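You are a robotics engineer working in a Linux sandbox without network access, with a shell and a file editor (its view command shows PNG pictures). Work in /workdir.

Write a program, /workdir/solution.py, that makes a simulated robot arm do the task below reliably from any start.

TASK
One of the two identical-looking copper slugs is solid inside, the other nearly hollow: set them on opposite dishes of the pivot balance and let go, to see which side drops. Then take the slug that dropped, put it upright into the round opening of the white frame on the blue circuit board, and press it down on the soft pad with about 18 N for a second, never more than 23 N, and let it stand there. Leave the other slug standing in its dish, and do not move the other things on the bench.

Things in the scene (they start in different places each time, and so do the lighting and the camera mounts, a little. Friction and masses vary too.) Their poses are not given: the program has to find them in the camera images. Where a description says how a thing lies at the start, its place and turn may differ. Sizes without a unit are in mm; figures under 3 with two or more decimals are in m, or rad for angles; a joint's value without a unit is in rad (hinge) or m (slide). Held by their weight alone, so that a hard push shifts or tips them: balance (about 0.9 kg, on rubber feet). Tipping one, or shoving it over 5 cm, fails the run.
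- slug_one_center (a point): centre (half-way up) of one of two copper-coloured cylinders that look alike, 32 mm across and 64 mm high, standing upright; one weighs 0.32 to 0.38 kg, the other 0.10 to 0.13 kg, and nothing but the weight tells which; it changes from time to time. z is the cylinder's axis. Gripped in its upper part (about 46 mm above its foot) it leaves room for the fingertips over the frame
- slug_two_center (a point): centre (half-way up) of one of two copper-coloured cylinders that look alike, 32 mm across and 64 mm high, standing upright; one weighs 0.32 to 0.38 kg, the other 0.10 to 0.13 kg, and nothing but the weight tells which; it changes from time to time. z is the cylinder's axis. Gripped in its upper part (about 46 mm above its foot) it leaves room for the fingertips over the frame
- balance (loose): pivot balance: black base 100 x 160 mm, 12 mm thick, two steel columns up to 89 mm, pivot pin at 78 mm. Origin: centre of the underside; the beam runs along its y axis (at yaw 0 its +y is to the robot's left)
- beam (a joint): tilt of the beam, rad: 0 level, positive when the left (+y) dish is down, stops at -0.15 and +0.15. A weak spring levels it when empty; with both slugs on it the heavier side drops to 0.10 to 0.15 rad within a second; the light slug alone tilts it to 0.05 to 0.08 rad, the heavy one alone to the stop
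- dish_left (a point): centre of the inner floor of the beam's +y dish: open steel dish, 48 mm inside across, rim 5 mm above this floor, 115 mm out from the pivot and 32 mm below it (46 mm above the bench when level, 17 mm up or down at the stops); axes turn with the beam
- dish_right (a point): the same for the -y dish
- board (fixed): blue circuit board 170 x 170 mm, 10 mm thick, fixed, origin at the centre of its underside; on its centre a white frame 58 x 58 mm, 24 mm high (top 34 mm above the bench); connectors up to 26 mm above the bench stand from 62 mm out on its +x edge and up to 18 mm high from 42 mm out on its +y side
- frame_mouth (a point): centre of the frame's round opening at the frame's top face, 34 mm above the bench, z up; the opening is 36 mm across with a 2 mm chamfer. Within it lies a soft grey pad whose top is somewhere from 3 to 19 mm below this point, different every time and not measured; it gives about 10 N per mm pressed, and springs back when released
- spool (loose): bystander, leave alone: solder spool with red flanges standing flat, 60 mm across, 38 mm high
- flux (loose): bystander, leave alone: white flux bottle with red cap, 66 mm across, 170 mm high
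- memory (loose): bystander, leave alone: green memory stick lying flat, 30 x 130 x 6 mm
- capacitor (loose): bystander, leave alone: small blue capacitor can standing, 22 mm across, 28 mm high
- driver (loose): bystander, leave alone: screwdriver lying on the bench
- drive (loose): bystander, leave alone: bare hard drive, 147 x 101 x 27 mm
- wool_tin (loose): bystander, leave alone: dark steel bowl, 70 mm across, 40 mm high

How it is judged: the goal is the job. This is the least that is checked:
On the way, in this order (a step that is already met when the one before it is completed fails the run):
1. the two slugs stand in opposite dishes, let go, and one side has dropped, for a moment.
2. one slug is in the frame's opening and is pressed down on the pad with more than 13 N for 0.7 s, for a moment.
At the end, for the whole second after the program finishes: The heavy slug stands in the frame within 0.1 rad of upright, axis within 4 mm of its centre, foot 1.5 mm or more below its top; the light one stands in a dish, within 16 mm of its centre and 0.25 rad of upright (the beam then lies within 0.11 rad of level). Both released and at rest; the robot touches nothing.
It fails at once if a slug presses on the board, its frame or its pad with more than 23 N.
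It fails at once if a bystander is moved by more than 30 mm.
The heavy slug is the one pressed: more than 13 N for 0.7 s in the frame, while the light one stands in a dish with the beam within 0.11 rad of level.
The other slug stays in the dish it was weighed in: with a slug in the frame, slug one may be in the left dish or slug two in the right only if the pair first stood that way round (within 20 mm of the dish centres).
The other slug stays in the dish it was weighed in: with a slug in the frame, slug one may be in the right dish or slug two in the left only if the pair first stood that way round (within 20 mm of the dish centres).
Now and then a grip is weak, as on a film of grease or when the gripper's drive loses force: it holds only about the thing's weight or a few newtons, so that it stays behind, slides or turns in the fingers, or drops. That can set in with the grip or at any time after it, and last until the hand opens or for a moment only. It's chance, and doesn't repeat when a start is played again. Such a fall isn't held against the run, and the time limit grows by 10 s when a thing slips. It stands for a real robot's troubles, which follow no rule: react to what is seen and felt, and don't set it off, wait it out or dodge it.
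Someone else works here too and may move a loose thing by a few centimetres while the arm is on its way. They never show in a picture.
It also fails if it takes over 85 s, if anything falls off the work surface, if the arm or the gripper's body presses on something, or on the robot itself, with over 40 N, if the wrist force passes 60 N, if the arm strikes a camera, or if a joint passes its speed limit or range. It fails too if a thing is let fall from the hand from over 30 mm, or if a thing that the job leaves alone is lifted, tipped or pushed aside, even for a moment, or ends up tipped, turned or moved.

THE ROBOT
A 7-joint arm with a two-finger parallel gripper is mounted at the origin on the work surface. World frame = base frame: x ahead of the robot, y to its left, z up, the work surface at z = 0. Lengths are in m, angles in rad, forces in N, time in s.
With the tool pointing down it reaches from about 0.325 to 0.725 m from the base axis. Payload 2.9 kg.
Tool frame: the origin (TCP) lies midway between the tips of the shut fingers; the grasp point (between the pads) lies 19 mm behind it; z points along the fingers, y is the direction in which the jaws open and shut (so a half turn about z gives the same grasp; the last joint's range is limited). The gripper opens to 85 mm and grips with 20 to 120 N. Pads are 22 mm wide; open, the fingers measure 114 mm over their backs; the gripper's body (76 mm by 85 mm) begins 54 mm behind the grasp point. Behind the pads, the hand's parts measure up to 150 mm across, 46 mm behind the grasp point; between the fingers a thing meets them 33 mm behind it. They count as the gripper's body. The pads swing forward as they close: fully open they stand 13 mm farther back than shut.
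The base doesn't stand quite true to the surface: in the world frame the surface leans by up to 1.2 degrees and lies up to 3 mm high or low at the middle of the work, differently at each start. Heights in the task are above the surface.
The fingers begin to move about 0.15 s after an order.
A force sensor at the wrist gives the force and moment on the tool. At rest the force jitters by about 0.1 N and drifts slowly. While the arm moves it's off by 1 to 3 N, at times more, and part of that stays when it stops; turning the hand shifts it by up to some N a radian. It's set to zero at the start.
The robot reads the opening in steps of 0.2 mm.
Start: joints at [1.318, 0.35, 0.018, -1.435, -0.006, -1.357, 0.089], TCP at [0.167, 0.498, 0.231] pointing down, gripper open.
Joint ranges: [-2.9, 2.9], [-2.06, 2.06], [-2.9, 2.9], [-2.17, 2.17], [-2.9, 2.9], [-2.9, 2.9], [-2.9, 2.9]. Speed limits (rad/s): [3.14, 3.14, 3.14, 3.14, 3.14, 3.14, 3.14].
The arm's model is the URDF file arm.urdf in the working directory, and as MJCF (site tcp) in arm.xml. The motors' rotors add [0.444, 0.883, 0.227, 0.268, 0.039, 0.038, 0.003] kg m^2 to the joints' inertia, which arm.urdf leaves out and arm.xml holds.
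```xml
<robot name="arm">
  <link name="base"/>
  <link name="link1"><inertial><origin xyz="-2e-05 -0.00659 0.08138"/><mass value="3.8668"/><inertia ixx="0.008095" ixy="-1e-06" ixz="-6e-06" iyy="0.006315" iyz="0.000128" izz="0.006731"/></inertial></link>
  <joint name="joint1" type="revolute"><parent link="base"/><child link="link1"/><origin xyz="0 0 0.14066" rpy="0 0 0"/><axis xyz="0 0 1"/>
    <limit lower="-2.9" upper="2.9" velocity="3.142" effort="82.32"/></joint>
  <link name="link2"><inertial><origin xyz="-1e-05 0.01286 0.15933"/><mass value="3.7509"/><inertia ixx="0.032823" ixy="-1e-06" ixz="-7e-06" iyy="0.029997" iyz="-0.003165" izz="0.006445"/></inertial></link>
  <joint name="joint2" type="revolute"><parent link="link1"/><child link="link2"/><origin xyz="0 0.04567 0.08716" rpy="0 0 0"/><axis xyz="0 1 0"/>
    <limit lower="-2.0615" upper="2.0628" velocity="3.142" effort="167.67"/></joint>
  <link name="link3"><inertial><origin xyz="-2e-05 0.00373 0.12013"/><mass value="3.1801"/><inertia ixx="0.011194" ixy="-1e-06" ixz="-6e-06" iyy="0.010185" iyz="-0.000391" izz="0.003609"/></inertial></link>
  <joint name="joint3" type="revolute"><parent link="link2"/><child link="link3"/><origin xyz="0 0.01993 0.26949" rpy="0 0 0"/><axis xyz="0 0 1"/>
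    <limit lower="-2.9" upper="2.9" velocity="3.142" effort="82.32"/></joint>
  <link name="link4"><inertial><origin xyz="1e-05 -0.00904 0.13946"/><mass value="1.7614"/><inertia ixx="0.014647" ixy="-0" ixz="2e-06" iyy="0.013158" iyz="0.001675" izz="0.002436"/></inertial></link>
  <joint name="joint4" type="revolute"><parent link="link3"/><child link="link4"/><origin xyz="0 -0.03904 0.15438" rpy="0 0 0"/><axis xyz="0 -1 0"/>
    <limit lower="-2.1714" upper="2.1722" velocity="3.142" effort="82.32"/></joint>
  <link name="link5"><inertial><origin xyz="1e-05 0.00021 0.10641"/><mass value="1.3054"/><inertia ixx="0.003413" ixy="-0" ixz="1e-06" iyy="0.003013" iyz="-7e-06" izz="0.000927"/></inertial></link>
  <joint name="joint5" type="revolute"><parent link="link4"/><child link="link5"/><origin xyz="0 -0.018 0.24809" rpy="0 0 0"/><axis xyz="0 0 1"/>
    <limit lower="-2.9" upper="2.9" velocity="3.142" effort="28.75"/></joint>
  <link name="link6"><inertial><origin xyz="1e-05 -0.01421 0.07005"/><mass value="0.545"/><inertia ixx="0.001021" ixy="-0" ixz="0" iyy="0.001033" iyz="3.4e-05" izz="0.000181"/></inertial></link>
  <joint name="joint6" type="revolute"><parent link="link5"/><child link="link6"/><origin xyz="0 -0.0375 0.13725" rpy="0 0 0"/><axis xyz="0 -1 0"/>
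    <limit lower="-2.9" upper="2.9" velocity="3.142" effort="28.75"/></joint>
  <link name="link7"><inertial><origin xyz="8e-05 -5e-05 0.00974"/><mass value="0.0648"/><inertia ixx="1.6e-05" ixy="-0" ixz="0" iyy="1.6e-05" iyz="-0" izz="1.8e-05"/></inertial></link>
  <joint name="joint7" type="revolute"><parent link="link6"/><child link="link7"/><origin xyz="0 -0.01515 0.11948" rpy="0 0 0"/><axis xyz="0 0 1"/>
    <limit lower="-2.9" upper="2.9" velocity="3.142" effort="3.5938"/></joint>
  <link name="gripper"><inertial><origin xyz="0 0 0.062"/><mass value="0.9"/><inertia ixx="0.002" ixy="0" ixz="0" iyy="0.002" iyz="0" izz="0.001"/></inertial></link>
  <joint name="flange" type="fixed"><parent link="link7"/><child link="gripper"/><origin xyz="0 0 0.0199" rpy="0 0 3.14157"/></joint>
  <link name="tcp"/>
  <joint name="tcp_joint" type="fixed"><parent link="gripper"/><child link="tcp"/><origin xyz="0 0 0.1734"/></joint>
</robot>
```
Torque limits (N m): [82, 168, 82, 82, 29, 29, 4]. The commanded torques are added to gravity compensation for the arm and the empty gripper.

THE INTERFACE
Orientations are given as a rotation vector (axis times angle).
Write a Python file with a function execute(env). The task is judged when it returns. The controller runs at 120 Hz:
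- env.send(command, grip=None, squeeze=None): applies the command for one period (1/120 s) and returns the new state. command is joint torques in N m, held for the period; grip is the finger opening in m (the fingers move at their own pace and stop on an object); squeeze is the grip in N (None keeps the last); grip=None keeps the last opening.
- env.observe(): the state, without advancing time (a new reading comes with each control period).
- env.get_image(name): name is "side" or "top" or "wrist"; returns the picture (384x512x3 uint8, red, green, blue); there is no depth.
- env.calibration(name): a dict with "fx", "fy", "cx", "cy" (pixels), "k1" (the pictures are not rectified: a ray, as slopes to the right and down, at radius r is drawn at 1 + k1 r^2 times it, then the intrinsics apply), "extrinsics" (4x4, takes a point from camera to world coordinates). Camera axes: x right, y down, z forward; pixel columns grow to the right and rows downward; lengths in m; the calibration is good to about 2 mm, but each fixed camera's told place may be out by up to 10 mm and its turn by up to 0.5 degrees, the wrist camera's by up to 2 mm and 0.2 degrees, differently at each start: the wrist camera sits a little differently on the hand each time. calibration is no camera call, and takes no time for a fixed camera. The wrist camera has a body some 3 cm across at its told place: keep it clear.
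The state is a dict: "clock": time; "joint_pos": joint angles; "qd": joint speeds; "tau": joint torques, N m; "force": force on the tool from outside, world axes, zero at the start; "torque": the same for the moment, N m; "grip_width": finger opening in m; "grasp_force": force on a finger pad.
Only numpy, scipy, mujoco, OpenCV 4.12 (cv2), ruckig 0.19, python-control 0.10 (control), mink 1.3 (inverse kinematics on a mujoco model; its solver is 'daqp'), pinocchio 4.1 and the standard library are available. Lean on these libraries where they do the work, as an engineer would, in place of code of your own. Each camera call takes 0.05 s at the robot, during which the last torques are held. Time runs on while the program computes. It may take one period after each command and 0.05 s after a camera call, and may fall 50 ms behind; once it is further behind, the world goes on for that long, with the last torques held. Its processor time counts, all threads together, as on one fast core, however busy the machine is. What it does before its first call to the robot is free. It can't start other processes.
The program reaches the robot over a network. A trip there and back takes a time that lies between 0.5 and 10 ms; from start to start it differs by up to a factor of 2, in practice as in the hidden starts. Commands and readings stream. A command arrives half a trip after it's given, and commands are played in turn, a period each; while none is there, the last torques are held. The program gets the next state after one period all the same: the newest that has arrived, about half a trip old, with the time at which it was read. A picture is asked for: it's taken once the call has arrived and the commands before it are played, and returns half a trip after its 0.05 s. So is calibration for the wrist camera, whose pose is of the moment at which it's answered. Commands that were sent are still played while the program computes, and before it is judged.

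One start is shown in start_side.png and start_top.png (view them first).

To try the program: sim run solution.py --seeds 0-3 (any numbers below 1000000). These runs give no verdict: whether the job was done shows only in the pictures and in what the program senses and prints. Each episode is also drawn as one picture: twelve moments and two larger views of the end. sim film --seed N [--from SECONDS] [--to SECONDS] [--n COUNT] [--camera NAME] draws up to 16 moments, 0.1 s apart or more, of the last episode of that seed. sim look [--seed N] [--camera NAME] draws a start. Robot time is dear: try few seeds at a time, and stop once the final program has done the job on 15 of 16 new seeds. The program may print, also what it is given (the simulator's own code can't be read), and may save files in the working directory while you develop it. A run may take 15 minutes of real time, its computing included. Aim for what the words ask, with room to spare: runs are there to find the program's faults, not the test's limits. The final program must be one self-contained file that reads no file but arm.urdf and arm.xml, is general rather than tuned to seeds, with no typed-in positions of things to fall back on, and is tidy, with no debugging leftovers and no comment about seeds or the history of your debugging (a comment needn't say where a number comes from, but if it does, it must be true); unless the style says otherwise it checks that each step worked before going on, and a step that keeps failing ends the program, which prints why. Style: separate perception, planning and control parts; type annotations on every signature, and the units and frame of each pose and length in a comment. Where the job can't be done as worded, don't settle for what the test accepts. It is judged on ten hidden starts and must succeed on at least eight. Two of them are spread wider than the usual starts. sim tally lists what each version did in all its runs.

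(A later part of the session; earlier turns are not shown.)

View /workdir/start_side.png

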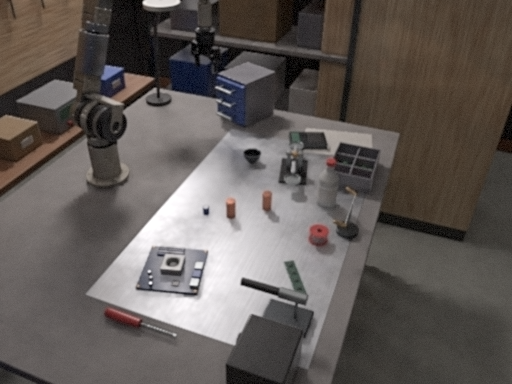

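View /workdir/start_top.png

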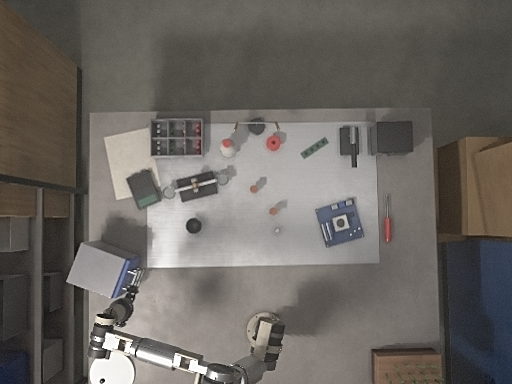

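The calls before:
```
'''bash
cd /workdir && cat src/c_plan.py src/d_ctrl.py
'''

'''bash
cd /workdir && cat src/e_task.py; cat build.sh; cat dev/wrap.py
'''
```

```text
# ======================================================================================
# PLANNING. Paths are straight in "stance" coordinates: the TCP's distance from the base axis (m),
# its bearing (rad) and height (m), the hand's lean as a rotation vector about world x and y
# (rad), and its yaw (rad), which is counted so that the last joint never has to wrap around.
# ======================================================================================

POINT_DOWN = pose(turn=(np.pi, 0, 0))
USUAL_HOLD = pose((0, 0, GRIP_HEIGHT - GRASP_BACK)) @ POINT_DOWN     # slug in the tool frame
OPEN_WIDTH = 0.058          # m, finger opening for taking and leaving a slug
WRIST_TURN = 2.65           # rad, greatest yaw of the hand from its bearing
LOW_THINGS = 0.042          # m, height that no bystander but the bottle reaches


def to_stance(tool: Pose) -> Array:
    """Stance coordinates of a TCP pose."""
    lean = tilt_towards(-tool[:3, 2])
    bearing = np.arctan2(tool[1, 3], tool[0, 3])
    turn = (heading(pose(turn=-lean) @ tool) - bearing + np.pi) % (2 * np.pi) - np.pi
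    return np.array([np.hypot(*tool[:2, 3]), bearing, tool[2, 3], *lean[:2], bearing + turn])


def to_pose(stance: Array) -> Pose:
    """TCP pose of stance coordinates."""
    radius, bearing, height, lean_x, lean_y, yaw = stance
    position = (radius * np.cos(bearing), radius * np.sin(bearing), height)
    return pose(position, (lean_x, lean_y, 0)) @ pose(turn=(0, 0, yaw)) @ POINT_DOWN


def raised(frame: Pose, height: float) -> Pose:
    """The pose moved up by `height` (m) along world z."""
    return pose((0, 0, height)) @ frame


def backed_off(tool: Pose, distance: float) -> Pose:
    """The TCP pose drawn back by `distance` (m) along the fingers."""
    return tool @ pose((0, 0, -distance))


def tool_for(slug: Pose, yaw: float, held: Pose = USUAL_HOLD) -> Pose:
    """TCP pose, yawed by about `yaw` (rad), at which a slug `held` (tool frame) is at `slug`."""
    seat = pose(slug[:3, 3], tilt_towards(slug[:3, 2])) @ pose(turn=(0, 0, yaw))
    return seat @ np.linalg.inv(held)


def hand_spheres(opening: float, held: Pose | None) -> Array:
    """Spheres (x, y, z, radius in m, tool frame) that enclose the hand and what it holds."""
    out, tip = opening / 2, fingertip_depth(opening)
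    finger = [(x, out + 0.007, tip - z, 0.008) for x in (-0.005, 0.005) for z in (0.008, 0.024)]
    finger += [(0, out + 0.012, tip - 0.045, 0.018), (0, 0.052, -0.075, 0.023)]
    spheres = [(x, side * y, z, radius) for side in (1, -1) for x, y, z, radius in finger]
    spheres += [(0, 0, -back, 0.048) for back in (0.115, 0.19, 0.27)] + [(*CAMERA_SEAT, 0.025)]
    if held is not None:
        spheres += [(*apply(held, np.array([0, 0, z])), 0.018) for z in (0.014, 0.032, 0.050)]
    return np.array(spheres)


class Obstacles:
    """What stands on the bench, as upright posts: world x, y, radius and top z, in m."""

    def __init__(self, bench: Bench, layout: Layout, slugs: Sequence[Pose], dip: float) -> None:
        """`slugs` are the slugs to keep clear of, `dip` (rad) the fall of the left dish."""
        self.bench = bench
        posts = [(bench.point(spot, LOW_THINGS), 0.012) for spot in layout.clutter]
        posts += [(bench.point(spot, BOTTLE_HEIGHT), BOTTLE_RADIUS + 0.01)
                  for spot in layout.bottles]
        posts += [(layout.frame, 0.04), (bench.point(layout.frame, 0.018), 0.1),
                  (apply(layout.balance, np.array([0, 0, COLUMN_HEIGHT])), 0.036)]
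        for side in (1, -1):
            dish = dish_pose(layout.balance, side, side * dip)
            posts += [(apply(dish, np.array([0, 0, 0.005])), DISH_RADIUS + 0.003),
                      (apply(layout.balance, np.array([0, side * 0.04, BASE_SIZE[2]])), 0.06)]
            posts += [(apply(dish, np.array([0, -side * back, DISH_BELOW + 0.005])), 0.008)
                      for back in np.arange(0.033, 0.09, 0.011)]
        for slug in slugs:
            rims = apply(slug, SLUG_HULL)[:, 2].max()
            posts += [(np.append(apply(slug, SLUG_TOP * part)[:2], rims), SLUG_RADIUS)
                      for part in (0.1, 0.5, 0.9)]
        self.posts = np.array([(top[0], top[1], radius, top[2]) for top, radius in posts])

    def _offsets(self, tool: Pose, spheres: Array) -> tuple[Array, Array]:
        """Distances (m) of each sphere's centre from each post's side and above its top."""
        centres = apply(tool, spheres[:, :3])[:, None]
        beside = np.linalg.norm(centres[..., :2] - self.posts[:, :2], axis=-1) - self.posts[:, 2]
        return beside, centres[..., 2] - self.posts[:, 3]

    def clearance(self, tool: Pose, spheres: Array) -> float:
        """Least distance (m) between the posts and the hand on its way down to a TCP pose."""
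        beside, above = self._offsets(tool, spheres)
        distance = np.where(above > 0, np.hypot(np.maximum(beside, 0), above), beside)
        return float((distance - spheres[:, 3:]).min())

    def safe_height(self, tool: Pose, spheres: Array) -> float:
        """World z (m) of the TCP at which the hand passes over everything near this pose."""
        beside, above = self._offsets(tool, spheres)
        lifts = np.where(beside - spheres[:, 3:] < 0.03, spheres[:, 3:] + 0.015 - above, -np.inf)
        lowest = ((apply(tool, spheres[:, :3]) - self.bench.anchor) @ self.bench.normal
                  - spheres[:, 3]).min()
        return float(tool[2, 3] + max(lifts.max(), LOW_THINGS + 0.01 - lowest))

    def room(self, slug: Pose, yaw: float) -> float:
        """Clearance (m, counted up to 18 mm) of the open hand around `slug` at `yaw` (rad)."""
        return min(self.clearance(tool_for(slug, yaw), hand_spheres(OPEN_WIDTH, None)), 0.018)

    def best_yaw(self, slug: Pose, wanted: float, firmness: float) -> float:
        """Roomy hand yaw (rad) for `slug`; each rad from `wanted` costs `firmness` m of room."""
        bearing = np.arctan2(slug[1, 3], slug[0, 3])
        yaws = [yaw for yaw in wanted + np.arange(-24, 25) * np.pi / 18
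                if abs(yaw - bearing) < WRIST_TURN]
        return max(yaws, key=lambda yaw: self.room(slug, yaw) - firmness * abs(yaw - wanted))

    def route(self, start: Pose, goal: Pose, spheres: Array) -> list[Pose]:
        """TCP waypoints from `start` to `goal`: direct, or else up, across and down."""
        line = [to_pose(stance) for stance in np.linspace(to_stance(start), to_stance(goal), 20)]
        needed = np.array([self.safe_height(tool, spheres) for tool in line])
        if all(needed <= [tool[2, 3] for tool in line]):
            return [goal]
        corners = [raised(end, needed.max() - end[2, 3]) for end in (start, goal)
                   if needed.max() > end[2, 3]]
        return corners + [goal]


class Path:
    """Jerk-limited motion through TCP poses; each leg starts as the one before it fades out."""
    ACCELERATION, JERK = 1.3, 6.0   # m/s^2, m/s^3
    LEAN_LEVER = 0.45               # m of path that count for one rad of lean
    TURN_LEVER = 0.21               # m of path that count for one rad of the last joint
    OVERLAP = 0.2                   # s

    def __init__(self, waypoints: Sequence[Pose], speed: float) -> None:
        """`speed` is the TCP's top speed in m/s."""
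        stances = [to_stance(waypoint) for waypoint in waypoints]
        self.start, self.legs, self.duration, begin = stances[0], [], 0.0, 0.0
        for a, b in zip(stances, stances[1:]):
            step = b - a
            lean, turn = np.linalg.norm(step[3:5]), abs(step[5] - step[1])
            length = max(np.linalg.norm(step[:3] * (1, max(a[0], b[0]), 1)), 1e-5,
                         lean * self.LEAN_LEVER, (turn + 1.3 * lean) * self.TURN_LEVER)
            limits, profile = ruckig.InputParameter(1), ruckig.Trajectory(1)
            limits.target_position, limits.max_velocity = [length], [speed]
            limits.max_acceleration, limits.max_jerk = [self.ACCELERATION], [self.JERK]
            ruckig.Ruckig(1).calculate(limits, profile)
            self.legs.append((begin, profile, step / length))
            self.duration = max(self.duration, begin + profile.duration)
            begin += profile.duration - min(self.OVERLAP, 2 * np.sqrt(speed / self.JERK),
                                            profile.duration / 2)

    def at(self, time: float) -> Pose:
        """TCP pose at `time` (s) from the start."""
        return to_pose(self.start + sum(
            direction * profile.at_time(min(max(time - begin, 0.0), profile.duration))[0][0]
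            for begin, profile, direction in self.legs))


class Kinematics:
    """A posture of the arm's model that follows TCP poses by differential inverse kinematics."""

    def __init__(self) -> None:
        model = mujoco.MjModel.from_xml_path("arm.xml")
        self.posture = mink.Configuration(model)
        self.hand_task = mink.FrameTask("tcp", "site", position_cost=1.0, orientation_cost=1.0)
        self.elbow_task = mink.PostureTask(model, cost=[0, 0, 0.02, 0, 0, 0, 0], gain=0.008)
        self.elbow_task.set_target(np.zeros(7))
        self.limits = [mink.ConfigurationLimit(model, gain=0.3, min_distance_from_limits=0.04),
                       mink.VelocityLimit(model, {f"joint{i}": 2.4 for i in range(1, 8)})]

    def tool(self, angles: Array | None = None) -> Pose:
        """TCP pose of the posture, after setting it to `angles` (rad) if they are given."""
        if angles is not None:
            self.posture.update(angles)
        return self.posture.get_transform_frame_to_world("tcp", "site").as_matrix()

    def advance(self, target: Pose, duration: float) -> Array:
        """Move towards the TCP pose `target` for `duration` (s); return the speeds (rad/s)."""
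        self.hand_task.set_target(mink.SE3.from_matrix(target))
        speeds = mink.solve_ik(self.posture, [self.hand_task, self.elbow_task], duration, "daqp",
                               damping=1e-4, limits=self.limits)
        self.posture.integrate_inplace(speeds, duration)
        return speeds

    def can_follow(self, angles: Array, waypoints: Sequence[Pose], speed: float) -> bool:
        """Whether the arm, starting at `angles` (rad), keeps to TCP poses at `speed` (m/s)."""
        path = Path([self.tool(angles), *waypoints], speed)
        for time in np.arange(0.0, path.duration + 0.1, 0.05):
            target = path.at(time)
            self.advance(target, 0.05)
            if abs(self.tool() - target).max() > 0.004:
                return False
        return True


@dataclass
class Righting:
    """How to stand a lying slug up with a hand that leans one way, then the other."""
    lying: Pose     # the slug as it lies, its top being the end that the hand leans over
    held: Pose      # the slug in the tool frame
    standing: Pose  # the slug as it is to be set down


def plan_righting(slug: Pose, spots: Sequence[Array], obstacles: Obstacles, angles: Array,
                  speed: float) -> Righting:
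    """The roomiest way to stand `slug` up on one of `spots` (m, world) from joint `angles` (rad)."""
    bench, arm = obstacles.bench, Kinematics()
    start, centre = arm.tool(angles), apply(slug, SLUG_TOP / 2)
    options = []
    for axis in (slug[:3, 2], -slug[:3, 2]):
        lying = pose(centre - axis * SLUG_LENGTH / 2)
        lying[:3, :3] = np.column_stack([bench.normal, np.cross(axis, bench.normal), axis])
        for flip, lean in product((0.0, np.pi), (np.pi / 4, np.pi / 6)):
            grip = (pose((0, 0, 0.034), (0, np.pi / 2 - lean, 0)) @ pose(turn=(0, 0, flip)) @ POINT_DOWN
                    @ pose((0, 0, 0.006)))      # TCP in the slug frame
            held, take = np.linalg.inv(grip), lying @ grip
            approach = [raised(take, 0.06), take, raised(take, 0.1)]
            if not arm.can_follow(angles, approach, speed):
                continue
            spheres, lifted = hand_spheres(OPEN_WIDTH, held), arm.posture.q
            room = min(obstacles.clearance(take, hand_spheres(OPEN_WIDTH, None)), 0.015)
            for spot, spin in product(spots, np.arange(0, 2 * np.pi, np.pi / 4)):
                standing = bench.upright(spot, 0.0, spin)
                leave = standing @ grip
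                turning = abs(np.diff([to_stance(t)[5] for t in (start, take, leave)])).sum()
                score = (room + min(obstacles.clearance(leave, spheres), 0.015) + 0.02 * lean
                         - 0.002 * turning - 0.02 * gap(spot, centre))
                options.append((score, lifted, leave, Righting(lying, held, standing)))
    for _, lifted, leave, righting in sorted(options, key=lambda option: -option[0]):
        if arm.can_follow(lifted, [raised(leave, 0.08), leave, backed_off(leave, 0.06)], speed):
            return righting
    raise StepFailed("the fallen slug lies out of reach")


# ======================================================================================
# CONTROL
# ======================================================================================

PERIOD = 1 / 120    # s


class Servo:
    """Joint torques that track a joint reference despite dry friction and gear play.

    The angles are read on the link side of the gears and the speeds on the motor side. Feedback
    on the link angle alone would hunt across the play, so its quick part uses the motor angle.
    """
    STIFFNESS = np.array([680, 2500, 550, 950, 180, 130, 16.0])         # N m/rad
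    MOTOR_DAMPING = np.array([23, 36, 10, 20, 3.6, 1.7, 0.11])          # N m s/rad
    LINK_DAMPING = np.array([75, 55, 5, 6, 0.3, 2.0, 0.1])             # N m s/rad
    PLAY_LEAK = np.array([7, 7, 7, 14, 6, 22, 18.0])                    # 1/s
    INTEGRAL_RATE = np.array([8, 5, 5, 6, 12, 3, 3.0])                   # 1/s
    DRY_FRICTION = np.array([2.5, 5.0, 2.5, 2.5, 0.9, 0.9, 0.1])        # N m, unloaded
    LOAD_FRICTION = 0.2                                                 # share of the joint's load
    VISCOUS_FRICTION = np.array([1.4, 2.4, 1.4, 1.1, 0.5, 0.45, 0.2])   # N m s/rad

    def __init__(self, model: mujoco.MjModel) -> None:
        self.model, self.data = model, mujoco.MjData(model)
        self.integral, self.play, self.link_speed = np.zeros((3, 7))
        self.last: dict[str, Any] | None = None
        self.payload = 0.0  # N, weight of what the fingers hold

    def gravity_torque(self, angles: Array, gravity: Array) -> Array:
        """Joint torques (N m) that hold the arm at `angles` under `gravity` (m/s^2, world)."""
        self.model.opt.gravity[:] = gravity
        return self._inverse_dynamics(angles, np.zeros(7), np.zeros(7))

    def _inverse_dynamics(self, angles: Array, speeds: Array, accelerations: Array) -> Array:
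        self.data.qpos[:], self.data.qvel[:], self.data.qacc[:] = angles, speeds, accelerations
        mujoco.mj_inverse(self.model, self.data)
        return self.data.qfrc_inverse.copy()

    def torque(self, state: dict[str, Any], angles: Array, speeds: Array,
               accelerations: Array) -> Array:
        """Torques (N m, without gravity) for a joint reference in rad, rad/s and rad/s^2."""
        measured, motor_speed = state["joint_pos"], state["qd"]
        elapsed = np.inf if self.last is None else state["clock"] - self.last["clock"]
        if elapsed > 4 * PERIOD:    # after a pause the past says nothing
            self.integral, self.play, self.link_speed = np.zeros((3, 7))
        elif elapsed > 0:
            self.link_speed = (measured - self.last["joint_pos"]) / elapsed
        self.last = state
        self.play += (motor_speed - self.link_speed) * PERIOD
        self.play = np.clip(self.play * (1 - self.PLAY_LEAK * PERIOD), -0.008, 0.008)

        gravity = self.gravity_torque(measured, -9.81 * UP)
        needed = self._inverse_dynamics(measured, speeds, accelerations)
        jacobian = np.zeros((3, 7))
        mujoco.mj_jacSite(self.model, self.data, jacobian, None, 0)
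        needed += self.payload * jacobian.T @ (UP + jacobian @ accelerations / 9.81)
        friction = self.DRY_FRICTION + self.LOAD_FRICTION * abs(needed)
        error = angles - measured
        self.integral += (self.INTEGRAL_RATE * self.STIFFNESS * PERIOD
                          * (error - np.clip(error, -2e-4, 2e-4)))
        self.integral = np.clip(self.integral, -0.5 * friction, 0.5 * friction)
        error = error - self.play
        # The base joint damps the swing of the whole arm, not the rattle of its own light link.
        lag, swing = speeds - self.link_speed, np.zeros(7)
        mujoco.mj_mulM(self.model, self.data, swing, np.eye(7)[0])
        swing[0] -= self.model.dof_armature[0]
        lag[0] = np.clip(swing @ lag / swing[0], -0.08, 0.08)
        urge = np.clip((speeds + 0.015 * accelerations + 14 * error) / 0.004, -1, 1)
        return (needed - gravity + self.STIFFNESS * error + self.integral
                + self.MOTOR_DAMPING * (speeds - motor_speed) + self.LINK_DAMPING * lag
                + self.VISCOUS_FRICTION * speeds + 0.85 * friction * urge)


class Arm:
    """Moves the hand, works the fingers, feels the wrist force and takes pictures."""
    BUMP_FORCE = 15.0   # N, change of the wrist force that stops any move
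    BRAKING = 3.0       # m/s^2

    def __init__(self, env: Any) -> None:
        self.reference, self.actual = Kinematics(), Kinematics()
        self.servo = Servo(mujoco.MjModel.from_xml_path("arm.xml"))
        self.env = env
        self.state: dict[str, Any] = env.observe()
        self.forces: deque[Array] = deque([self.state["force"]], maxlen=24)
        self.opening, self.squeeze = 0.085, 60.0    # m, N, as ordered
        self.target, self.speeds = self.reference.tool(self.state["joint_pos"]), np.zeros(7)

    def tool(self) -> Pose:
        """Measured TCP pose."""
        return self.actual.tool(self.state["joint_pos"])

    def force(self, periods: int = 5) -> Array:
        """Wrist force (N, world axes) averaged over the last `periods` readings."""
        return np.mean(list(self.forces)[-periods:], axis=0)

    def yield_to_contact(self) -> None:
        """Make the present posture the reference, which lets go of any built-up push."""
        self.target, self.speeds = self.reference.tool(self.state["joint_pos"]), np.zeros(7)
        self.servo.integral[:] = 0

    def _send(self, torque: Array) -> None:
        self.state = self.env.send(torque, grip=self.opening, squeeze=self.squeeze)
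        self.forces.append(self.state["force"])

    def step(self, target: Pose) -> None:
        """Track the TCP pose `target` for one period."""
        self.target, angles = target, self.reference.posture.q
        speeds = self.reference.advance(target, PERIOD)
        accelerations = np.clip((speeds - self.speeds) / PERIOD, -15, 15)
        torque = self.servo.torque(self.state, angles, (speeds + self.speeds) / 2, accelerations)
        self.speeds = speeds
        self._send(torque)

    def rest(self, push: float = 0.0) -> None:
        """Let the joints' friction hold the arm for a period, leaning down with `push` (N).

        These torques are safe to stay on while a picture is taken or a plan is made.
        """
        jacobian, posture = np.zeros((3, 7)), self.reference.posture
        mujoco.mj_jacSite(posture.model, posture.data, jacobian, None, 0)
        self.speeds = np.zeros(7)
        self._send(-push * jacobian[2])

    def settle(self, least: float = 0.05, patience: float = 0.4) -> None:
        """Hold the target for `least` s, then for up to `patience` s until the TCP is still on it."""
        calm = 0
        for count in range(round((least + patience) / PERIOD)):
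            self.step(self.target)
            off = np.linalg.norm(self.tool()[:3, 3] - self.target[:3, 3])
            still = off < 0.0012 and abs(self.servo.link_speed[:4]).max() < 0.015
            calm = calm + 1 if still else 0
            if count * PERIOD >= least and calm >= 6:
                break
        self.rest()

    def move(self, waypoints: Sequence[Pose], speed: float,
             until: Callable[[], bool] = lambda: False) -> bool:
        """Follow TCP poses at up to `speed` (m/s); brake and return True if `until` comes true."""
        path, calm_force = Path([self.target, *waypoints], speed), self.force()
        time, rate, stopped, bumped = 0.0, 1.0, False, False
        while time < path.duration and rate > 0:
            time += rate * PERIOD
            self.step(path.at(time))
            bumped = bumped or np.linalg.norm(self.force() - calm_force) > self.BUMP_FORCE
            stopped = stopped or bumped or until()
            if stopped:
                rate -= PERIOD * (3 if bumped else 1) * self.BRAKING / speed
        if bumped:
            self.yield_to_contact()
            retreat = Path([self.target, path.at(max(time - 0.4, 0.0))], 0.1)
            for moment in np.arange(0.0, retreat.duration, PERIOD):
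                self.step(retreat.at(moment))
        self.step(self.target)
        self.rest()
        if bumped:
            raise StepFailed("the hand ran into something")
        return stopped

    def set_fingers(self, opening: float) -> float:
        """Order a finger opening (m), wait until the fingers stand still and return their gap."""
        self.opening = opening
        widths: deque[float] = deque(maxlen=8)
        for count in range(round(1.5 / PERIOD)):
            self.step(self.target)
            widths.append(self.state["grip_width"])
            if count * PERIOD > 0.3 and np.ptp(widths) < 3e-4:
                break
        self.rest()
        return widths[-1]

    def look(self, camera: str = "wrist", hide_hand: bool = True) -> View:
        """Take a picture with the arm at rest."""
        self.rest()
        calibration = self.env.calibration(camera)
        self.state = self.env.observe()
        view = View(self.env.get_image(camera), calibration)
        if camera == "wrist" and hide_hand:
            view.hide_hand(self.tool(), self.state["grip_width"])
        return view

    def sense_vertical(self) -> Array:
        """Unit vector (world) against gravity, from the torques that hold the resting arm."""
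        torques = []
        for _ in range(30):
            self.rest()
            torques.append(self.state["tau"])
        model = np.transpose([self.servo.gravity_torque(self.state["joint_pos"], axis)
                              for axis in np.eye(3)])
        gravity = np.linalg.lstsq(model, np.mean(torques[6:], axis=0), rcond=None)[0]
        return -gravity / np.linalg.norm(gravity)
```

```text
# ======================================================================================
# TASK
# ======================================================================================

FAST, STEADY, BRISK, SLOW = 0.45, 0.3, 0.15, 0.05   # m/s
HOVER = 0.06                # m above a grip, where the fingertips clear the slug's top
PRESS_FORCE = 18.0          # N on the pad
PRESS_TIME = 1.1            # s
LIGHT, HEAVY = 1.15, 3.45   # N, the usual weights of the slugs
DIP_PER_NEWTON = 0.058      # rad that the beam turns per N of difference in load
TRIES = 4                   # failures of one step that end the program


class Place(Enum):
    """Where a slug is."""
    BENCH = "on the bench"
    DISH = "in its dish"
    FRAME = "in the frame"
    HAND = "in the hand"
    LOST = "out of sight"


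@dataclass(eq=False)
class Slug:
    """What is known about one slug."""
    pose: Pose              # where it was last seen or let go
    side: int               # its dish: +1 left, -1 right
    place: Place = Place.BENCH
    weight: float = LIGHT   # N, as felt at the wrist; only serves to set it down gently


class Job:
    """The steps of the task, chosen from what is known about the two slugs."""

    def __init__(self, arm: Arm) -> None:
        self.arm = arm
        self.bench = Bench(arm.sense_vertical(), np.array([0.52, 0.0, 0.0]))
        self.layout: Layout | None = None
        self.slugs: list[Slug] = []
        self.crowded = 0                        # the dish that may not be free to sink, if any
        self.held = USUAL_HOLD                  # the carried slug in the tool frame
        self.heavy: Slug | None = None          # the slug whose side was seen to drop
        self.pressed = self.finished = False

    def run(self) -> None:
        """Do the next step until the job is done; a failed step is taken up again."""
        failures: Counter[str] = Counter()
        while not self.finished:
            name, step = self.next_step()
            try:
                step()
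            except StepFailed as reason:
                failures[name] += 1
                self.report(f"could not {name}: {reason}")
                if failures[name] >= TRIES:
                    raise StepFailed(f"failed {TRIES} times to {name}: {reason}") from reason

    def next_step(self) -> tuple[str, Callable[[], None]]:
        """The name of the step that is due, and the step."""
        if not self.slugs:
            return "survey the bench", self.survey
        for slug in self.slugs:
            if slug is not self.heavy and slug.place is not Place.DISH:
                return f"load the {side_name(slug.side)} dish", lambda: self.load_dish(slug)
        if self.heavy is None:
            return "read the balance", self.read_balance
        if self.heavy.place is not Place.FRAME:
            return "seat the heavy slug", lambda: self.seat(self.heavy)
        if not self.pressed:
            return "press the seated slug", lambda: self.press_with_fingertips(self.heavy)
        return "confirm the light slug", self.confirm_light_slug

    def report(self, text: str) -> None:
        """Print a line of progress."""
        print(f"{self.arm.state['clock']:5.1f} s  {text}")

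    # ---- getting about ----

    def carried(self) -> Slug | None:
        """The slug in the hand, if any."""
        return next((slug for slug in self.slugs if slug.place is Place.HAND), None)

    def other(self, slug: Slug) -> Slug:
        """The slug that is not `slug`."""
        return next(other for other in self.slugs if other is not slug)

    def dip(self, side: int) -> float:
        """Expected fall (rad) of one side of the beam under its present load."""
        load = sum(slug.weight * slug.side for slug in self.slugs if slug.place is Place.DISH)
        return float(np.clip(side * load * DIP_PER_NEWTON, -BEAM_STOP, BEAM_STOP))

    def obstacles(self, but: Slug | None = None) -> Obstacles:
        """Everything on the bench, leaving out one slug if `but` is given."""
        slugs = [slug.pose for slug in self.slugs
                 if slug is not but and slug.place is not Place.HAND]
        return Obstacles(self.bench, self.layout, slugs, self.dip(1))

    def fingers_empty(self) -> bool:
        """Whether the fingers have closed further than a slug allows."""
        return self.arm.state["grip_width"] < 1.6 * SLUG_RADIUS

    def move(self, waypoints: Sequence[Pose], speed: float,
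             until: Callable[[], bool] = lambda: False) -> bool:
        """Like Arm.move, but fails as soon as a carried slug is gone."""
        slug = self.carried()
        stopped = self.arm.move(waypoints, speed,
                                lambda: until() or (slug is not None and self.fingers_empty()))
        if slug is not None and self.fingers_empty():
            self.lose(slug, "the slug fell from the fingers")
        return stopped

    def lose(self, slug: Slug, reason: str) -> None:
        """Note that a slug must be sought again, and fail the step."""
        if slug.place is Place.HAND:
            slug.pose = self.bench.upright(self.arm.tool()[:3, 3], 0.0)
            self.arm.servo.payload = 0.0
        slug.place = Place.LOST
        raise StepFailed(reason)

    def travel(self, goal: Pose, speed: float = FAST) -> None:
        """Go to a TCP pose, over whatever is in the way."""
        carrying = self.carried() is not None
        if not carrying:
            self.arm.opening = OPEN_WIDTH
        spheres = hand_spheres(self.arm.opening, self.held if carrying else None)
        self.move(self.obstacles().route(self.arm.target, goal, spheres), speed)
        self.arm.settle()

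    def look_with_slug(self, slug: Slug) -> View:
        """Take a wrist picture, measure the carried slug in it and blank it out."""
        if self.fingers_empty():
            self.lose(slug, "the slug fell from the fingers")
        view, tool = self.arm.look(hide_hand=False), self.arm.tool()
        held = locate_held_slug(view, tool, self.held)
        if held is None:    # go on with the last measurement; the moves that follow feel their way
            self.report("the slug in the fingers was not made out")
        else:
            if slip_between(self.held, held) > 0.004:
                self.report(f"the slug has slipped by {1e3 * slip_between(self.held, held):.0f} mm")
            self.held = held
        slug.pose = tool @ self.held
        view.hide_hand(tool, self.arm.state["grip_width"])
        view.hide(apply(slug.pose, SLUG_HULL), 4)
        return view

    def let_go(self, slug: Slug, place: Place) -> None:
        """Open the fingers and draw the hand back."""
        slug.pose, slug.place = self.arm.tool() @ self.held, place
        self.arm.servo.payload = 0.0
        self.arm.set_fingers(OPEN_WIDTH)
        self.arm.move([backed_off(self.arm.target, HOVER)], STEADY)

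    # ---- the balance ----

    def overview(self) -> Pose:
        """TCP pose from which the wrist camera sees the whole balance."""
        return self.layout.balance @ pose((-0.04, 0, 0.24)) @ POINT_DOWN

    def dish_yaw(self, side: int) -> float:
        """Hand yaw (rad) with the jaws across the beam and the camera facing the pivot."""
        return heading(self.layout.balance) - side * np.pi / 2

    def survey(self) -> None:
        """Find everything from above, then correct the top camera's error at the balance."""
        self.layout = self.layout or find_layout(self.arm.look("top"), self.bench)
        self.arm.opening = OPEN_WIDTH
        self.arm.move([raised(self.arm.target, max(0.28 - self.arm.target[2, 3], 0.0)),
                       raised(self.overview(), 0.02)], FAST)
        self.arm.settle()
        view = self.arm.look()
        balance = locate_balance(view, self.bench, self.layout.balance, 0.003)
        self.crowded = crowded_side(view, self.bench, balance)
        offset = balance[:3, 3] - self.layout.balance[:3, 3]
        if np.linalg.norm(offset) < 0.03:       # more than that: the balance has been moved
            self.layout = self.layout.shifted(offset)
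        self.bench.anchor, self.layout.balance = balance[:3, 3], balance
        spots = sorted(self.layout.slugs, key=lambda spot: -spot[1])
        self.slugs = [Slug(self.bench.upright(spot, 0.0), side)
                      for spot, side in zip(spots, (1, -1))]

    def load_dish(self, slug: Slug) -> None:
        """Stand a slug in its dish, riding the dish down until it bears the slug's weight."""
        if slug.place is Place.LOST:
            return self.find(slug)
        if slug.place is not Place.HAND:
            self.take(slug, self.dish_yaw(slug.side))
        other = self.other(slug)
        first = self.heavy is None and other.place is not Place.DISH
        if first and self.crowded == (slug.side if slug.weight == HEAVY else other.side):
            slug.side, other.side = other.side, slug.side   # the heavier one needs room to sink
        side, dip = slug.side, self.dip(slug.side)
        for _ in range(3):
            dish = dish_pose(self.layout.balance, side, dip)
            yaw = self.obstacles().best_yaw(dish, self.dish_yaw(side), 0.02)
            self.travel(tool_for(dish @ pose((0, 0, 0.03)), yaw, self.held))
            self.layout.balance = locate_balance(self.look_with_slug(slug), self.bench,
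                                                 self.layout.balance, 0.0005)
            if gap(dish[:3, 3], dish_pose(self.layout.balance, side, dip)[:3, 3]) < 0.008:
                break
        else:
            raise StepFailed("the balance does not stay in one place")
        above, below = (tool_for(dish_pose(self.layout.balance, side, angle), yaw, self.held)
                        for angle in (dip - 0.05, BEAM_STOP + 0.05))
        tare = self.arm.force(12)[2]
        self.move([above], BRISK, lambda: self.arm.force()[2] - tare > 6.0)
        self.arm.settle(0.1)
        if not self.move([below], SLOW, lambda: self.arm.force(8)[2] - tare > slug.weight):
            raise StepFailed("the dish did not take the slug's weight")
        floor = dish_pose(self.layout.balance, side, 0.075)[2, 3]
        if first and slug.weight == HEAVY and (self.arm.tool() @ self.held)[2, 3] > floor:
            self.crowded = side
            self.move([backed_off(self.arm.target, 0.02)], SLOW)
            raise StepFailed("something keeps the dish from sinking")
        self.let_go(slug, Place.DISH)
        self.confirm_in_dish(slug)

    def confirm_in_dish(self, slug: Slug) -> None:
        """From a hover above its dish, see that a slug stands in it."""
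        self.arm.settle()
        view = self.arm.look()
        self.layout.balance = locate_balance(view, self.bench, self.layout.balance, 0.0005)
        dish = dish_pose(self.layout.balance, slug.side, self.dip(slug.side))
        found = locate_standing_slug(view, self.bench, dish, 0.02, 0.002)
        if found is None or gap(found[:3, 3], dish[:3, 3]) > 0.013:
            self.lose(slug, "the slug does not stand in its dish")
        slug.pose = found
        self.report(f"a slug stands in the {side_name(slug.side)} dish, "
                    f"{1e3 * gap(found[:3, 3], dish[:3, 3]):.0f} mm off centre")

    def read_balance(self) -> None:
        """See which side has dropped."""
        self.travel(self.overview())
        view = self.arm.look()
        self.layout.balance = locate_balance(view, self.bench, self.layout.balance, 0.0005)
        dip, pair = locate_pair(view, self.bench, self.layout.balance)
        self.slugs.sort(key=lambda slug: -slug.side)
        for slug, found in zip(self.slugs, pair):
            if found is None:
                self.lose(slug, f"no slug stands in the {side_name(slug.side)} dish")
        if abs(dip) < 0.06:
            raise StepFailed("neither side has dropped")
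        self.heavy = self.slugs[0 if dip > 0 else 1]
        for slug in self.slugs:
            slug.weight = HEAVY if slug is self.heavy else LIGHT
        for slug in self.slugs:
            slug.pose = dish_pose(self.layout.balance, slug.side, self.dip(slug.side))
        self.report(f"the {side_name(self.heavy.side)} side has dropped, by {abs(dip):.2f} rad")

    def confirm_light_slug(self) -> None:
        """See that the light slug still stands in its dish, and withdraw."""
        light = self.other(self.heavy)
        dish = dish_pose(self.layout.balance, light.side, self.dip(light.side))
        yaw = self.obstacles(light).best_yaw(dish, self.dish_yaw(light.side), 0.02)
        self.travel(tool_for(dish @ pose((0, 0, HOVER + 0.015)), yaw))
        try:
            self.confirm_in_dish(light)
        finally:
            self.pressed = light.place is Place.DISH    # else press again once it is back
        self.finished = True
        self.report("done")

    # ---- taking a slug ----

    def take(self, slug: Slug, wanted_yaw: float) -> None:
        """Grip a standing slug by its upper part, with a hand yaw near `wanted_yaw` (rad)."""
        arm, in_dish = self.arm, slug.place is Place.DISH
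        firmness = 0.02 if in_dish else 0.004
        yaw = self.obstacles(slug).best_yaw(slug.pose, wanted_yaw, firmness)
        for _ in range(4):
            before = slug.pose
            self.travel(tool_for(before @ pose((0, 0, HOVER)), yaw))
            self.update_standing(slug)
            obstacles = self.obstacles(slug)
            better = obstacles.best_yaw(slug.pose, wanted_yaw, firmness)
            if obstacles.room(slug.pose, better) > obstacles.room(slug.pose, yaw) + 0.006:
                yaw = better
            elif gap(before[:3, 3], slug.pose[:3, 3]) < 0.012:
                break
        else:
            raise StepFailed("the slug does not stay in one place")
        grip, tare = tool_for(slug.pose, yaw), arm.force(12)[2]
        if arm.move([backed_off(grip, 0.05), grip], BRISK, lambda: arm.force()[2] - tare > 6.0):
            arm.move([backed_off(grip, HOVER)], BRISK)
            raise StepFailed("the fingers touched something on the way down")
        arm.settle(0.15)
        self.grip(slug, 0.03 if in_dish else 0.012)     # a dish follows its slug up

    def update_standing(self, slug: Slug) -> None:
        """Measure a standing slug anew, and the other one too if it is on the bench and in view."""
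        view = self.arm.look()
        self.hide_other_slug(view, slug)
        found = locate_standing_slug(view, self.bench, slug.pose, 0.06)
        if found is None:
            self.lose(slug, "the slug does not stand where it was")
        slug.pose, other = found, self.other(slug)
        if other.place is Place.BENCH:
            view.hide(apply(found, SLUG_HULL), 4)
            found = locate_standing_slug(view, self.bench, other.pose, 0.05)
            other.pose = other.pose if found is None else found

    def hide_other_slug(self, view: View, slug: Slug) -> None:
        """Blank out the slug that is not `slug`, if it is known to be in the dish or frame."""
        if self.other(slug).place in (Place.DISH, Place.FRAME):
            view.hide(apply(self.other(slug).pose, SLUG_HULL), 8)

    def grip(self, slug: Slug, lift: float) -> None:
        """Close on a standing slug, and see that it follows a `lift` (m) without slipping."""
        arm, start = self.arm, self.arm.target
        empty = arm.force(18)[2]
        before = self.seen_in_hand(USUAL_HOLD) if self.close_fingers() else None
        if before is not None:
            arm.move([backed_off(start, lift)], SLOW)
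            arm.settle(0.25)
            weight, after = empty - arm.force(24)[2], self.seen_in_hand(before)
            if after is not None and slip_between(before, after) < 0.003 and self.grip_is_firm():
                self.report(f"took a slug {slug.place.value}; it feels like {weight:.1f} N")
                if self.heavy is None:
                    slug.weight = HEAVY if weight > (LIGHT + HEAVY) / 2 else LIGHT
                slug.place, self.held, arm.servo.payload = Place.HAND, after, slug.weight
                return
            if not self.fingers_empty():
                arm.move([start], SLOW / 2, lambda: arm.force()[2] - empty > 1.5)
        arm.set_fingers(OPEN_WIDTH)
        arm.move([backed_off(start, HOVER)], STEADY)
        raise StepFailed("the grip did not hold")

    def close_fingers(self) -> bool:
        """Close the fingers; whether they stopped firmly on something as thick as a slug."""
        return abs(self.arm.set_fingers(0.0) - 2 * SLUG_RADIUS) < 0.004 and self.grip_is_firm()

    def grip_is_firm(self) -> bool:
        """Whether the pads press with a fair share of the ordered squeeze."""
        return not self.fingers_empty() and self.arm.state["grasp_force"] > 0.4 * self.arm.squeeze

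    def seen_in_hand(self, held: Pose) -> Pose | None:
        """The gripped slug's pose in the tool frame, where it is expected at `held`."""
        return locate_held_slug(self.arm.look(hide_hand=False), self.arm.tool(), held)

    # ---- a slug that has gone astray ----

    def find(self, slug: Slug) -> None:
        """Seek a lost slug, and stand it up if it has fallen over."""
        self.arm.opening = OPEN_WIDTH
        spot, last = self.seek_copper(slug), None
        for _ in range(5):
            bearing = np.arctan2(spot[1], spot[0])
            yaw = bearing if np.hypot(*spot[:2]) > 0.46 else bearing + np.pi / 2
            eye = self.bench.upright(spot, 0.16, yaw) @ POINT_DOWN
            if last is None or gap(spot, apply(self.arm.target, CAMERA_SEAT)) > 0.02:
                self.travel(eye @ pose(-CAMERA_SEAT * (1, 1, 0)))
            else:
                self.arm.settle(0.25)
            view = self.arm.look()
            self.hide_other_slug(view, slug)
            slug.pose, place = self.make_out(view, slug, spot)
            spot = apply(slug.pose, SLUG_TOP / 2)
            if last is not None and gap(spot, last) < 0.003:
                break
            last = spot
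        else:
            raise StepFailed("the slug does not come to rest")
        if slug.pose[2, 2] < 0.5:
            self.report("the slug lies on its side")
            self.stand_up(slug)
        else:
            slug.place = place
            self.report(f"the slug stands {place.value}")

    def seek_copper(self, slug: Slug) -> Array:
        """World point (m) of a stray slug: from the wrist, else from above with the arm aside."""
        last, other = slug.pose[:3, 3], self.other(slug)
        radius, bearing = np.clip(np.hypot(*last[:2]), 0.42, 0.62), np.arctan2(last[1], last[0])
        aside = [side for side in (bearing - 0.7, bearing + 0.7) if abs(side) < 1.1]
        for camera, direction in [("wrist", bearing)] + [("top", side) for side in aside]:
            self.travel(to_pose(np.array([radius, direction, 0.26, 0, 0, direction])))
            for name in dict.fromkeys((camera, "top")):
                view = self.arm.look(name)
                self.hide_other_slug(view, slug)
                spots = [spot for spot in find_copper(view, self.bench, 2 * SLUG_RADIUS)
                         if other.place is not Place.BENCH or gap(spot, other.pose[:3, 3]) > 0.03]
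                if spots:
                    return min(spots, key=lambda spot: gap(spot, last))
        raise StepFailed("the slug is nowhere to be seen")

    def make_out(self, view: View, slug: Slug, spot: Array) -> tuple[Pose, Place]:
        """Pose and place of the slug that a view from overhead shows near `spot` (m, world)."""
        load = self.dip(slug.side) + slug.weight * DIP_PER_NEWTON
        seats = [(dish_pose(self.layout.balance, slug.side, min(load, BEAM_STOP)), 0.013, Place.DISH),
                 (self.bench.upright(self.layout.frame, FRAME_TOP - np.mean(PAD_DEPTHS)), 0.004,
                  Place.FRAME)]
        choices = [(locate_lying_slug(view, self.bench, spot), Place.LOST)]
        for seat, tolerance, place in seats:
            found = locate_standing_slug(view, self.bench, seat, 0.02, 0.005)
            if found is not None and gap(found[:3, 3], spot) < 0.06:
                inside = gap(found[:3, 3], seat[:3, 3]) < tolerance
                return found, place if inside else Place.BENCH
        choices.append((locate_standing_slug(view, self.bench, self.bench.upright(spot, 0.0), 0.05,
                                             0.003), Place.BENCH))
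        choices = [(found, place) for found, place in choices if found is not None]
        if not choices:
            raise StepFailed("the stray slug was not made out")
        return max(choices, key=lambda choice: slug_match(view, choice[0]))

    def stand_up(self, slug: Slug) -> None:
        """Take a lying slug with the hand leaning over one end, and set it on its other end."""
        arm, centre = self.arm, apply(slug.pose, SLUG_TOP / 2)
        spots = list(self.layout.slugs)
        if self.bench.height_of(centre) < SLUG_RADIUS + 0.001:
            spots.append(centre)
        plan = plan_righting(slug.pose, spots, self.obstacles(slug), arm.state["joint_pos"], STEADY)
        grip, leave = (place @ np.linalg.inv(plan.held) for place in (plan.lying, plan.standing))
        self.travel(raised(grip, HOVER), STEADY)
        tare = arm.force(12)[2]
        arm.move([raised(grip, 0.015)], BRISK, lambda: arm.force()[2] - tare > 6.0)
        if arm.move([grip], SLOW / 2, lambda: arm.force()[2] - tare > 4.0):
            arm.move([raised(arm.target, 0.002)], SLOW)
        arm.settle()
        held = np.linalg.inv(arm.tool()) @ plan.lying
        held[1, 3] = 0.0
        if not self.close_fingers():
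            arm.set_fingers(OPEN_WIDTH)
            arm.move([raised(grip, HOVER)], STEADY)
            raise StepFailed("the fingers got no hold on the lying slug")
        slug.place, self.held, arm.servo.payload = Place.HAND, held, slug.weight
        try:
            leave = plan.standing @ np.linalg.inv(held)
            self.travel(raised(leave, 0.025), STEADY)
            arm.settle(0.15)
            tare = arm.force(18)[2]
            self.move([raised(leave, -0.015)], SLOW / 2, lambda: arm.force()[2] - tare > HEAVY + 1)
        finally:
            if slug.place is Place.HAND:
                self.let_go(slug, Place.BENCH)
        slug.pose = self.bench.upright(slug.pose[:3, 3], 0.0)

    # ---- the frame ----

    def frame_view(self, height: float, yaw: float) -> Pose:
        """TCP pose, `height` (m) above the mouth, that puts the camera over the frame."""
        return (self.bench.upright(self.layout.frame, FRAME_TOP + height, yaw) @ POINT_DOWN
                @ pose((-0.055, -CAMERA_SEAT[1], 0)))

    def frame_yaw(self) -> float:
        """Hand yaw (rad) at the frame: the jaws lie across the arm if there is room."""
        mouth = self.bench.upright(self.layout.frame, FRAME_TOP)
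        return self.obstacles(self.heavy).best_yaw(mouth, 0.0, 0.004)

    def seat(self, slug: Slug) -> None:
        """Bring the heavy slug into the frame, press it and leave it standing."""
        arm = self.arm
        if slug.place is Place.LOST:
            return self.find(slug)
        if slug.place is not Place.HAND:
            self.take(slug, self.dish_yaw(slug.side) if slug.place is Place.DISH else 0.0)
        yaw = self.frame_yaw()
        for _ in range(3):
            self.travel(self.frame_view(0.035 + self.held[2, 3], yaw))
            before = self.layout.frame
            mouth = locate_frame(self.look_with_slug(slug), self.bench, before)
            self.layout.frame = mouth[:3, 3]
            if gap(before, self.layout.frame) < 0.014:
                break
        tare = arm.force(12)[2]
        if self.move([tool_for(mouth @ pose((0, 0, z)), yaw, self.held) for z in (0.025, 0.008)],
                     BRISK, lambda: arm.force()[2] - tare > 5.0):
            raise StepFailed("the slug touched something above the frame")
        self.look_with_slug(slug)
        self.move([tool_for(mouth @ pose((0, 0, 0.005)), yaw, self.held)], SLOW)
        arm.settle(0.25, 1.5)
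        lowest = max(arm.target[2, 3] - 0.005 - PAD_DEPTHS[1] - 0.006, mouth[2, 3] + 0.002)
        self.pressed = self.press(lowest, slug.weight, 0.0)
        self.let_go(slug, Place.FRAME)
        self.confirm_in_frame(slug, yaw)

    def press(self, lowest: float, weight: float, standing_load: float) -> bool:
        """Feel down to the pad, press it for a second and ease off; False if that broke off.

        The TCP stays above world z `lowest` (m). `weight` is the slug's and `standing_load` what
        the pad bears before the hand touches, both in N.
        """
        arm, tare = self.arm, self.arm.force(24)
        touch, most, loads = None, 0.0, []      # m, world z of the TCP at first contact; N; N

        def load() -> float:
            return float(arm.force(4)[2] - tare[2] + standing_load)

        for _ in range(round(8.0 / PERIOD)):
            height = arm.tool()[2, 3]
            if load() < standing_load + 1.0:
                touch = None
            elif touch is None and load() > standing_load + 2.0:
                touch = height
            sliding = touch is not None and touch - height > 0.003 + load() / 7000
            if load() > PRESS_FORCE - 0.6 or sliding or height < lowest:
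                break
            most = max(most, load())
            if load() < most - 3.0:             # something gave way: don't lunge after it
                arm.yield_to_contact()
                most = load()
            down = 0.012 if touch is None else np.clip(5e-4 * (PRESS_FORCE - load()), 0.0015, 0.005)
            sideways = (arm.force()[:2] - tare[:2]) * (touch is not None)
            give = 0.002 * (sideways - np.clip(sideways, -1.5, 1.5))    # m/s, follows the chamfer
            arm.step(pose(PERIOD * np.append(give, -down)) @ arm.target)
        while len(loads) * PERIOD < PRESS_TIME and abs(load() - PRESS_FORCE) < 3.0:
            loads.append(load())
            arm.rest(0.75 * (PRESS_FORCE - weight))
        arm.yield_to_contact()
        arm.move([raised(arm.target, 0.004)], 0.006, lambda: load() < weight + 1.0)
        if len(loads) * PERIOD < PRESS_TIME:
            self.report("the press broke off")
            return False
        self.report(f"pressed with {min(loads):.1f} to {max(loads):.1f} N for {PRESS_TIME} s")
        return True

    def press_with_fingertips(self, slug: Slug) -> None:
        """Press the slug that stands in the frame from above, with the fingers shut."""
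        arm, yaw = self.arm, self.frame_yaw()
        top = tool_for(slug.pose, yaw, pose(SLUG_TOP) @ POINT_DOWN)
        self.travel(backed_off(top, 0.03))
        arm.set_fingers(0.0)
        arm.move([backed_off(top, 0.012)], SLOW)
        arm.settle(0.25, 1.0)
        self.pressed = self.press(top[2, 3] - 0.015, slug.weight, slug.weight)
        arm.move([backed_off(top, 0.03)], BRISK)
        self.confirm_in_frame(slug, yaw)
        if not self.pressed:
            raise StepFailed("the force was not held")

    def confirm_in_frame(self, slug: Slug, yaw: float) -> None:
        """See from overhead, with the hand at `yaw` (rad), that the slug stands in the opening."""
        self.travel(self.frame_view(0.095, yaw))
        view = self.arm.look()
        mouth = locate_frame(view, self.bench, self.layout.frame)
        seat = mouth @ pose((0, 0, -np.mean(PAD_DEPTHS)))
        found = locate_standing_slug(view, self.bench, seat, 0.02, 0.008)
        if found is None or gap(found[:3, 3], seat[:3, 3]) > 0.004:
            self.pressed = False
            self.lose(slug, "the slug does not stand in the frame")
        slug.pose = found
        self.report("the slug stands in the frame, "
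                    f"{1e3 * gap(found[:3, 3], seat[:3, 3]):.1f} mm off centre")


def slip_between(before: Pose, after: Pose) -> float:
    """How far (m) a slug's foot has moved between two of its poses in the tool frame."""
    return float(np.linalg.norm(after[:3, 3] - before[:3, 3]))


def side_name(side: int) -> str:
    """The name of the dish on side +1 or -1."""
    return "left" if side > 0 else "right"


def execute(env: Any) -> None:
    """Do the job; if a step keeps failing, stop and say why."""
    cv2.setNumThreads(1)
    arm = Arm(env)
    try:
        Job(arm).run()
    except StepFailed as reason:
        print(f"Gave up: {reason}")
    arm.rest()
cat src/[a-e]_*.py > solution.py; cat solution.py dev/wrap.py > dev/logged.py

_real_execute=execute
def execute(env):
    import pickle,os,traceback
    log=[];pics=[];ref={}
    class P:
        def send(s,u,grip=None,squeeze=None):
            st=env.send(u,grip=grip,squeeze=squeeze);a=ref.get('a')
            log.append(dict(st,u=u,p=a.target[:3,3].copy() if a is not None else np.zeros(3),grip=grip));return st
        def observe(s): return env.observe()
        def calibration(s,n): ref['c']=env.calibration(n);return ref['c']
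        def get_image(s,n):
            st=env.observe();im=env.get_image(n);pics.append(dict(im=im,c=ref['c'],n=n,s=st,T=ref['a'].tool()));return im
    init=Arm.__init__
    def i2(self,e): init(self,e);ref['a']=self
    Arm.__init__=i2
    try: _real_execute(P())
    except Exception: traceback.print_exc();print(traceback.format_exc())
    finally:
        k='%d'%(abs(hash(tuple(np.round(pics[0]['c']['extrinsics'][:3,3],5))))%100000)
        pickle.dump((log,pics),open('data/run_%s.pkl'%k,'wb'));print('log',k)
```

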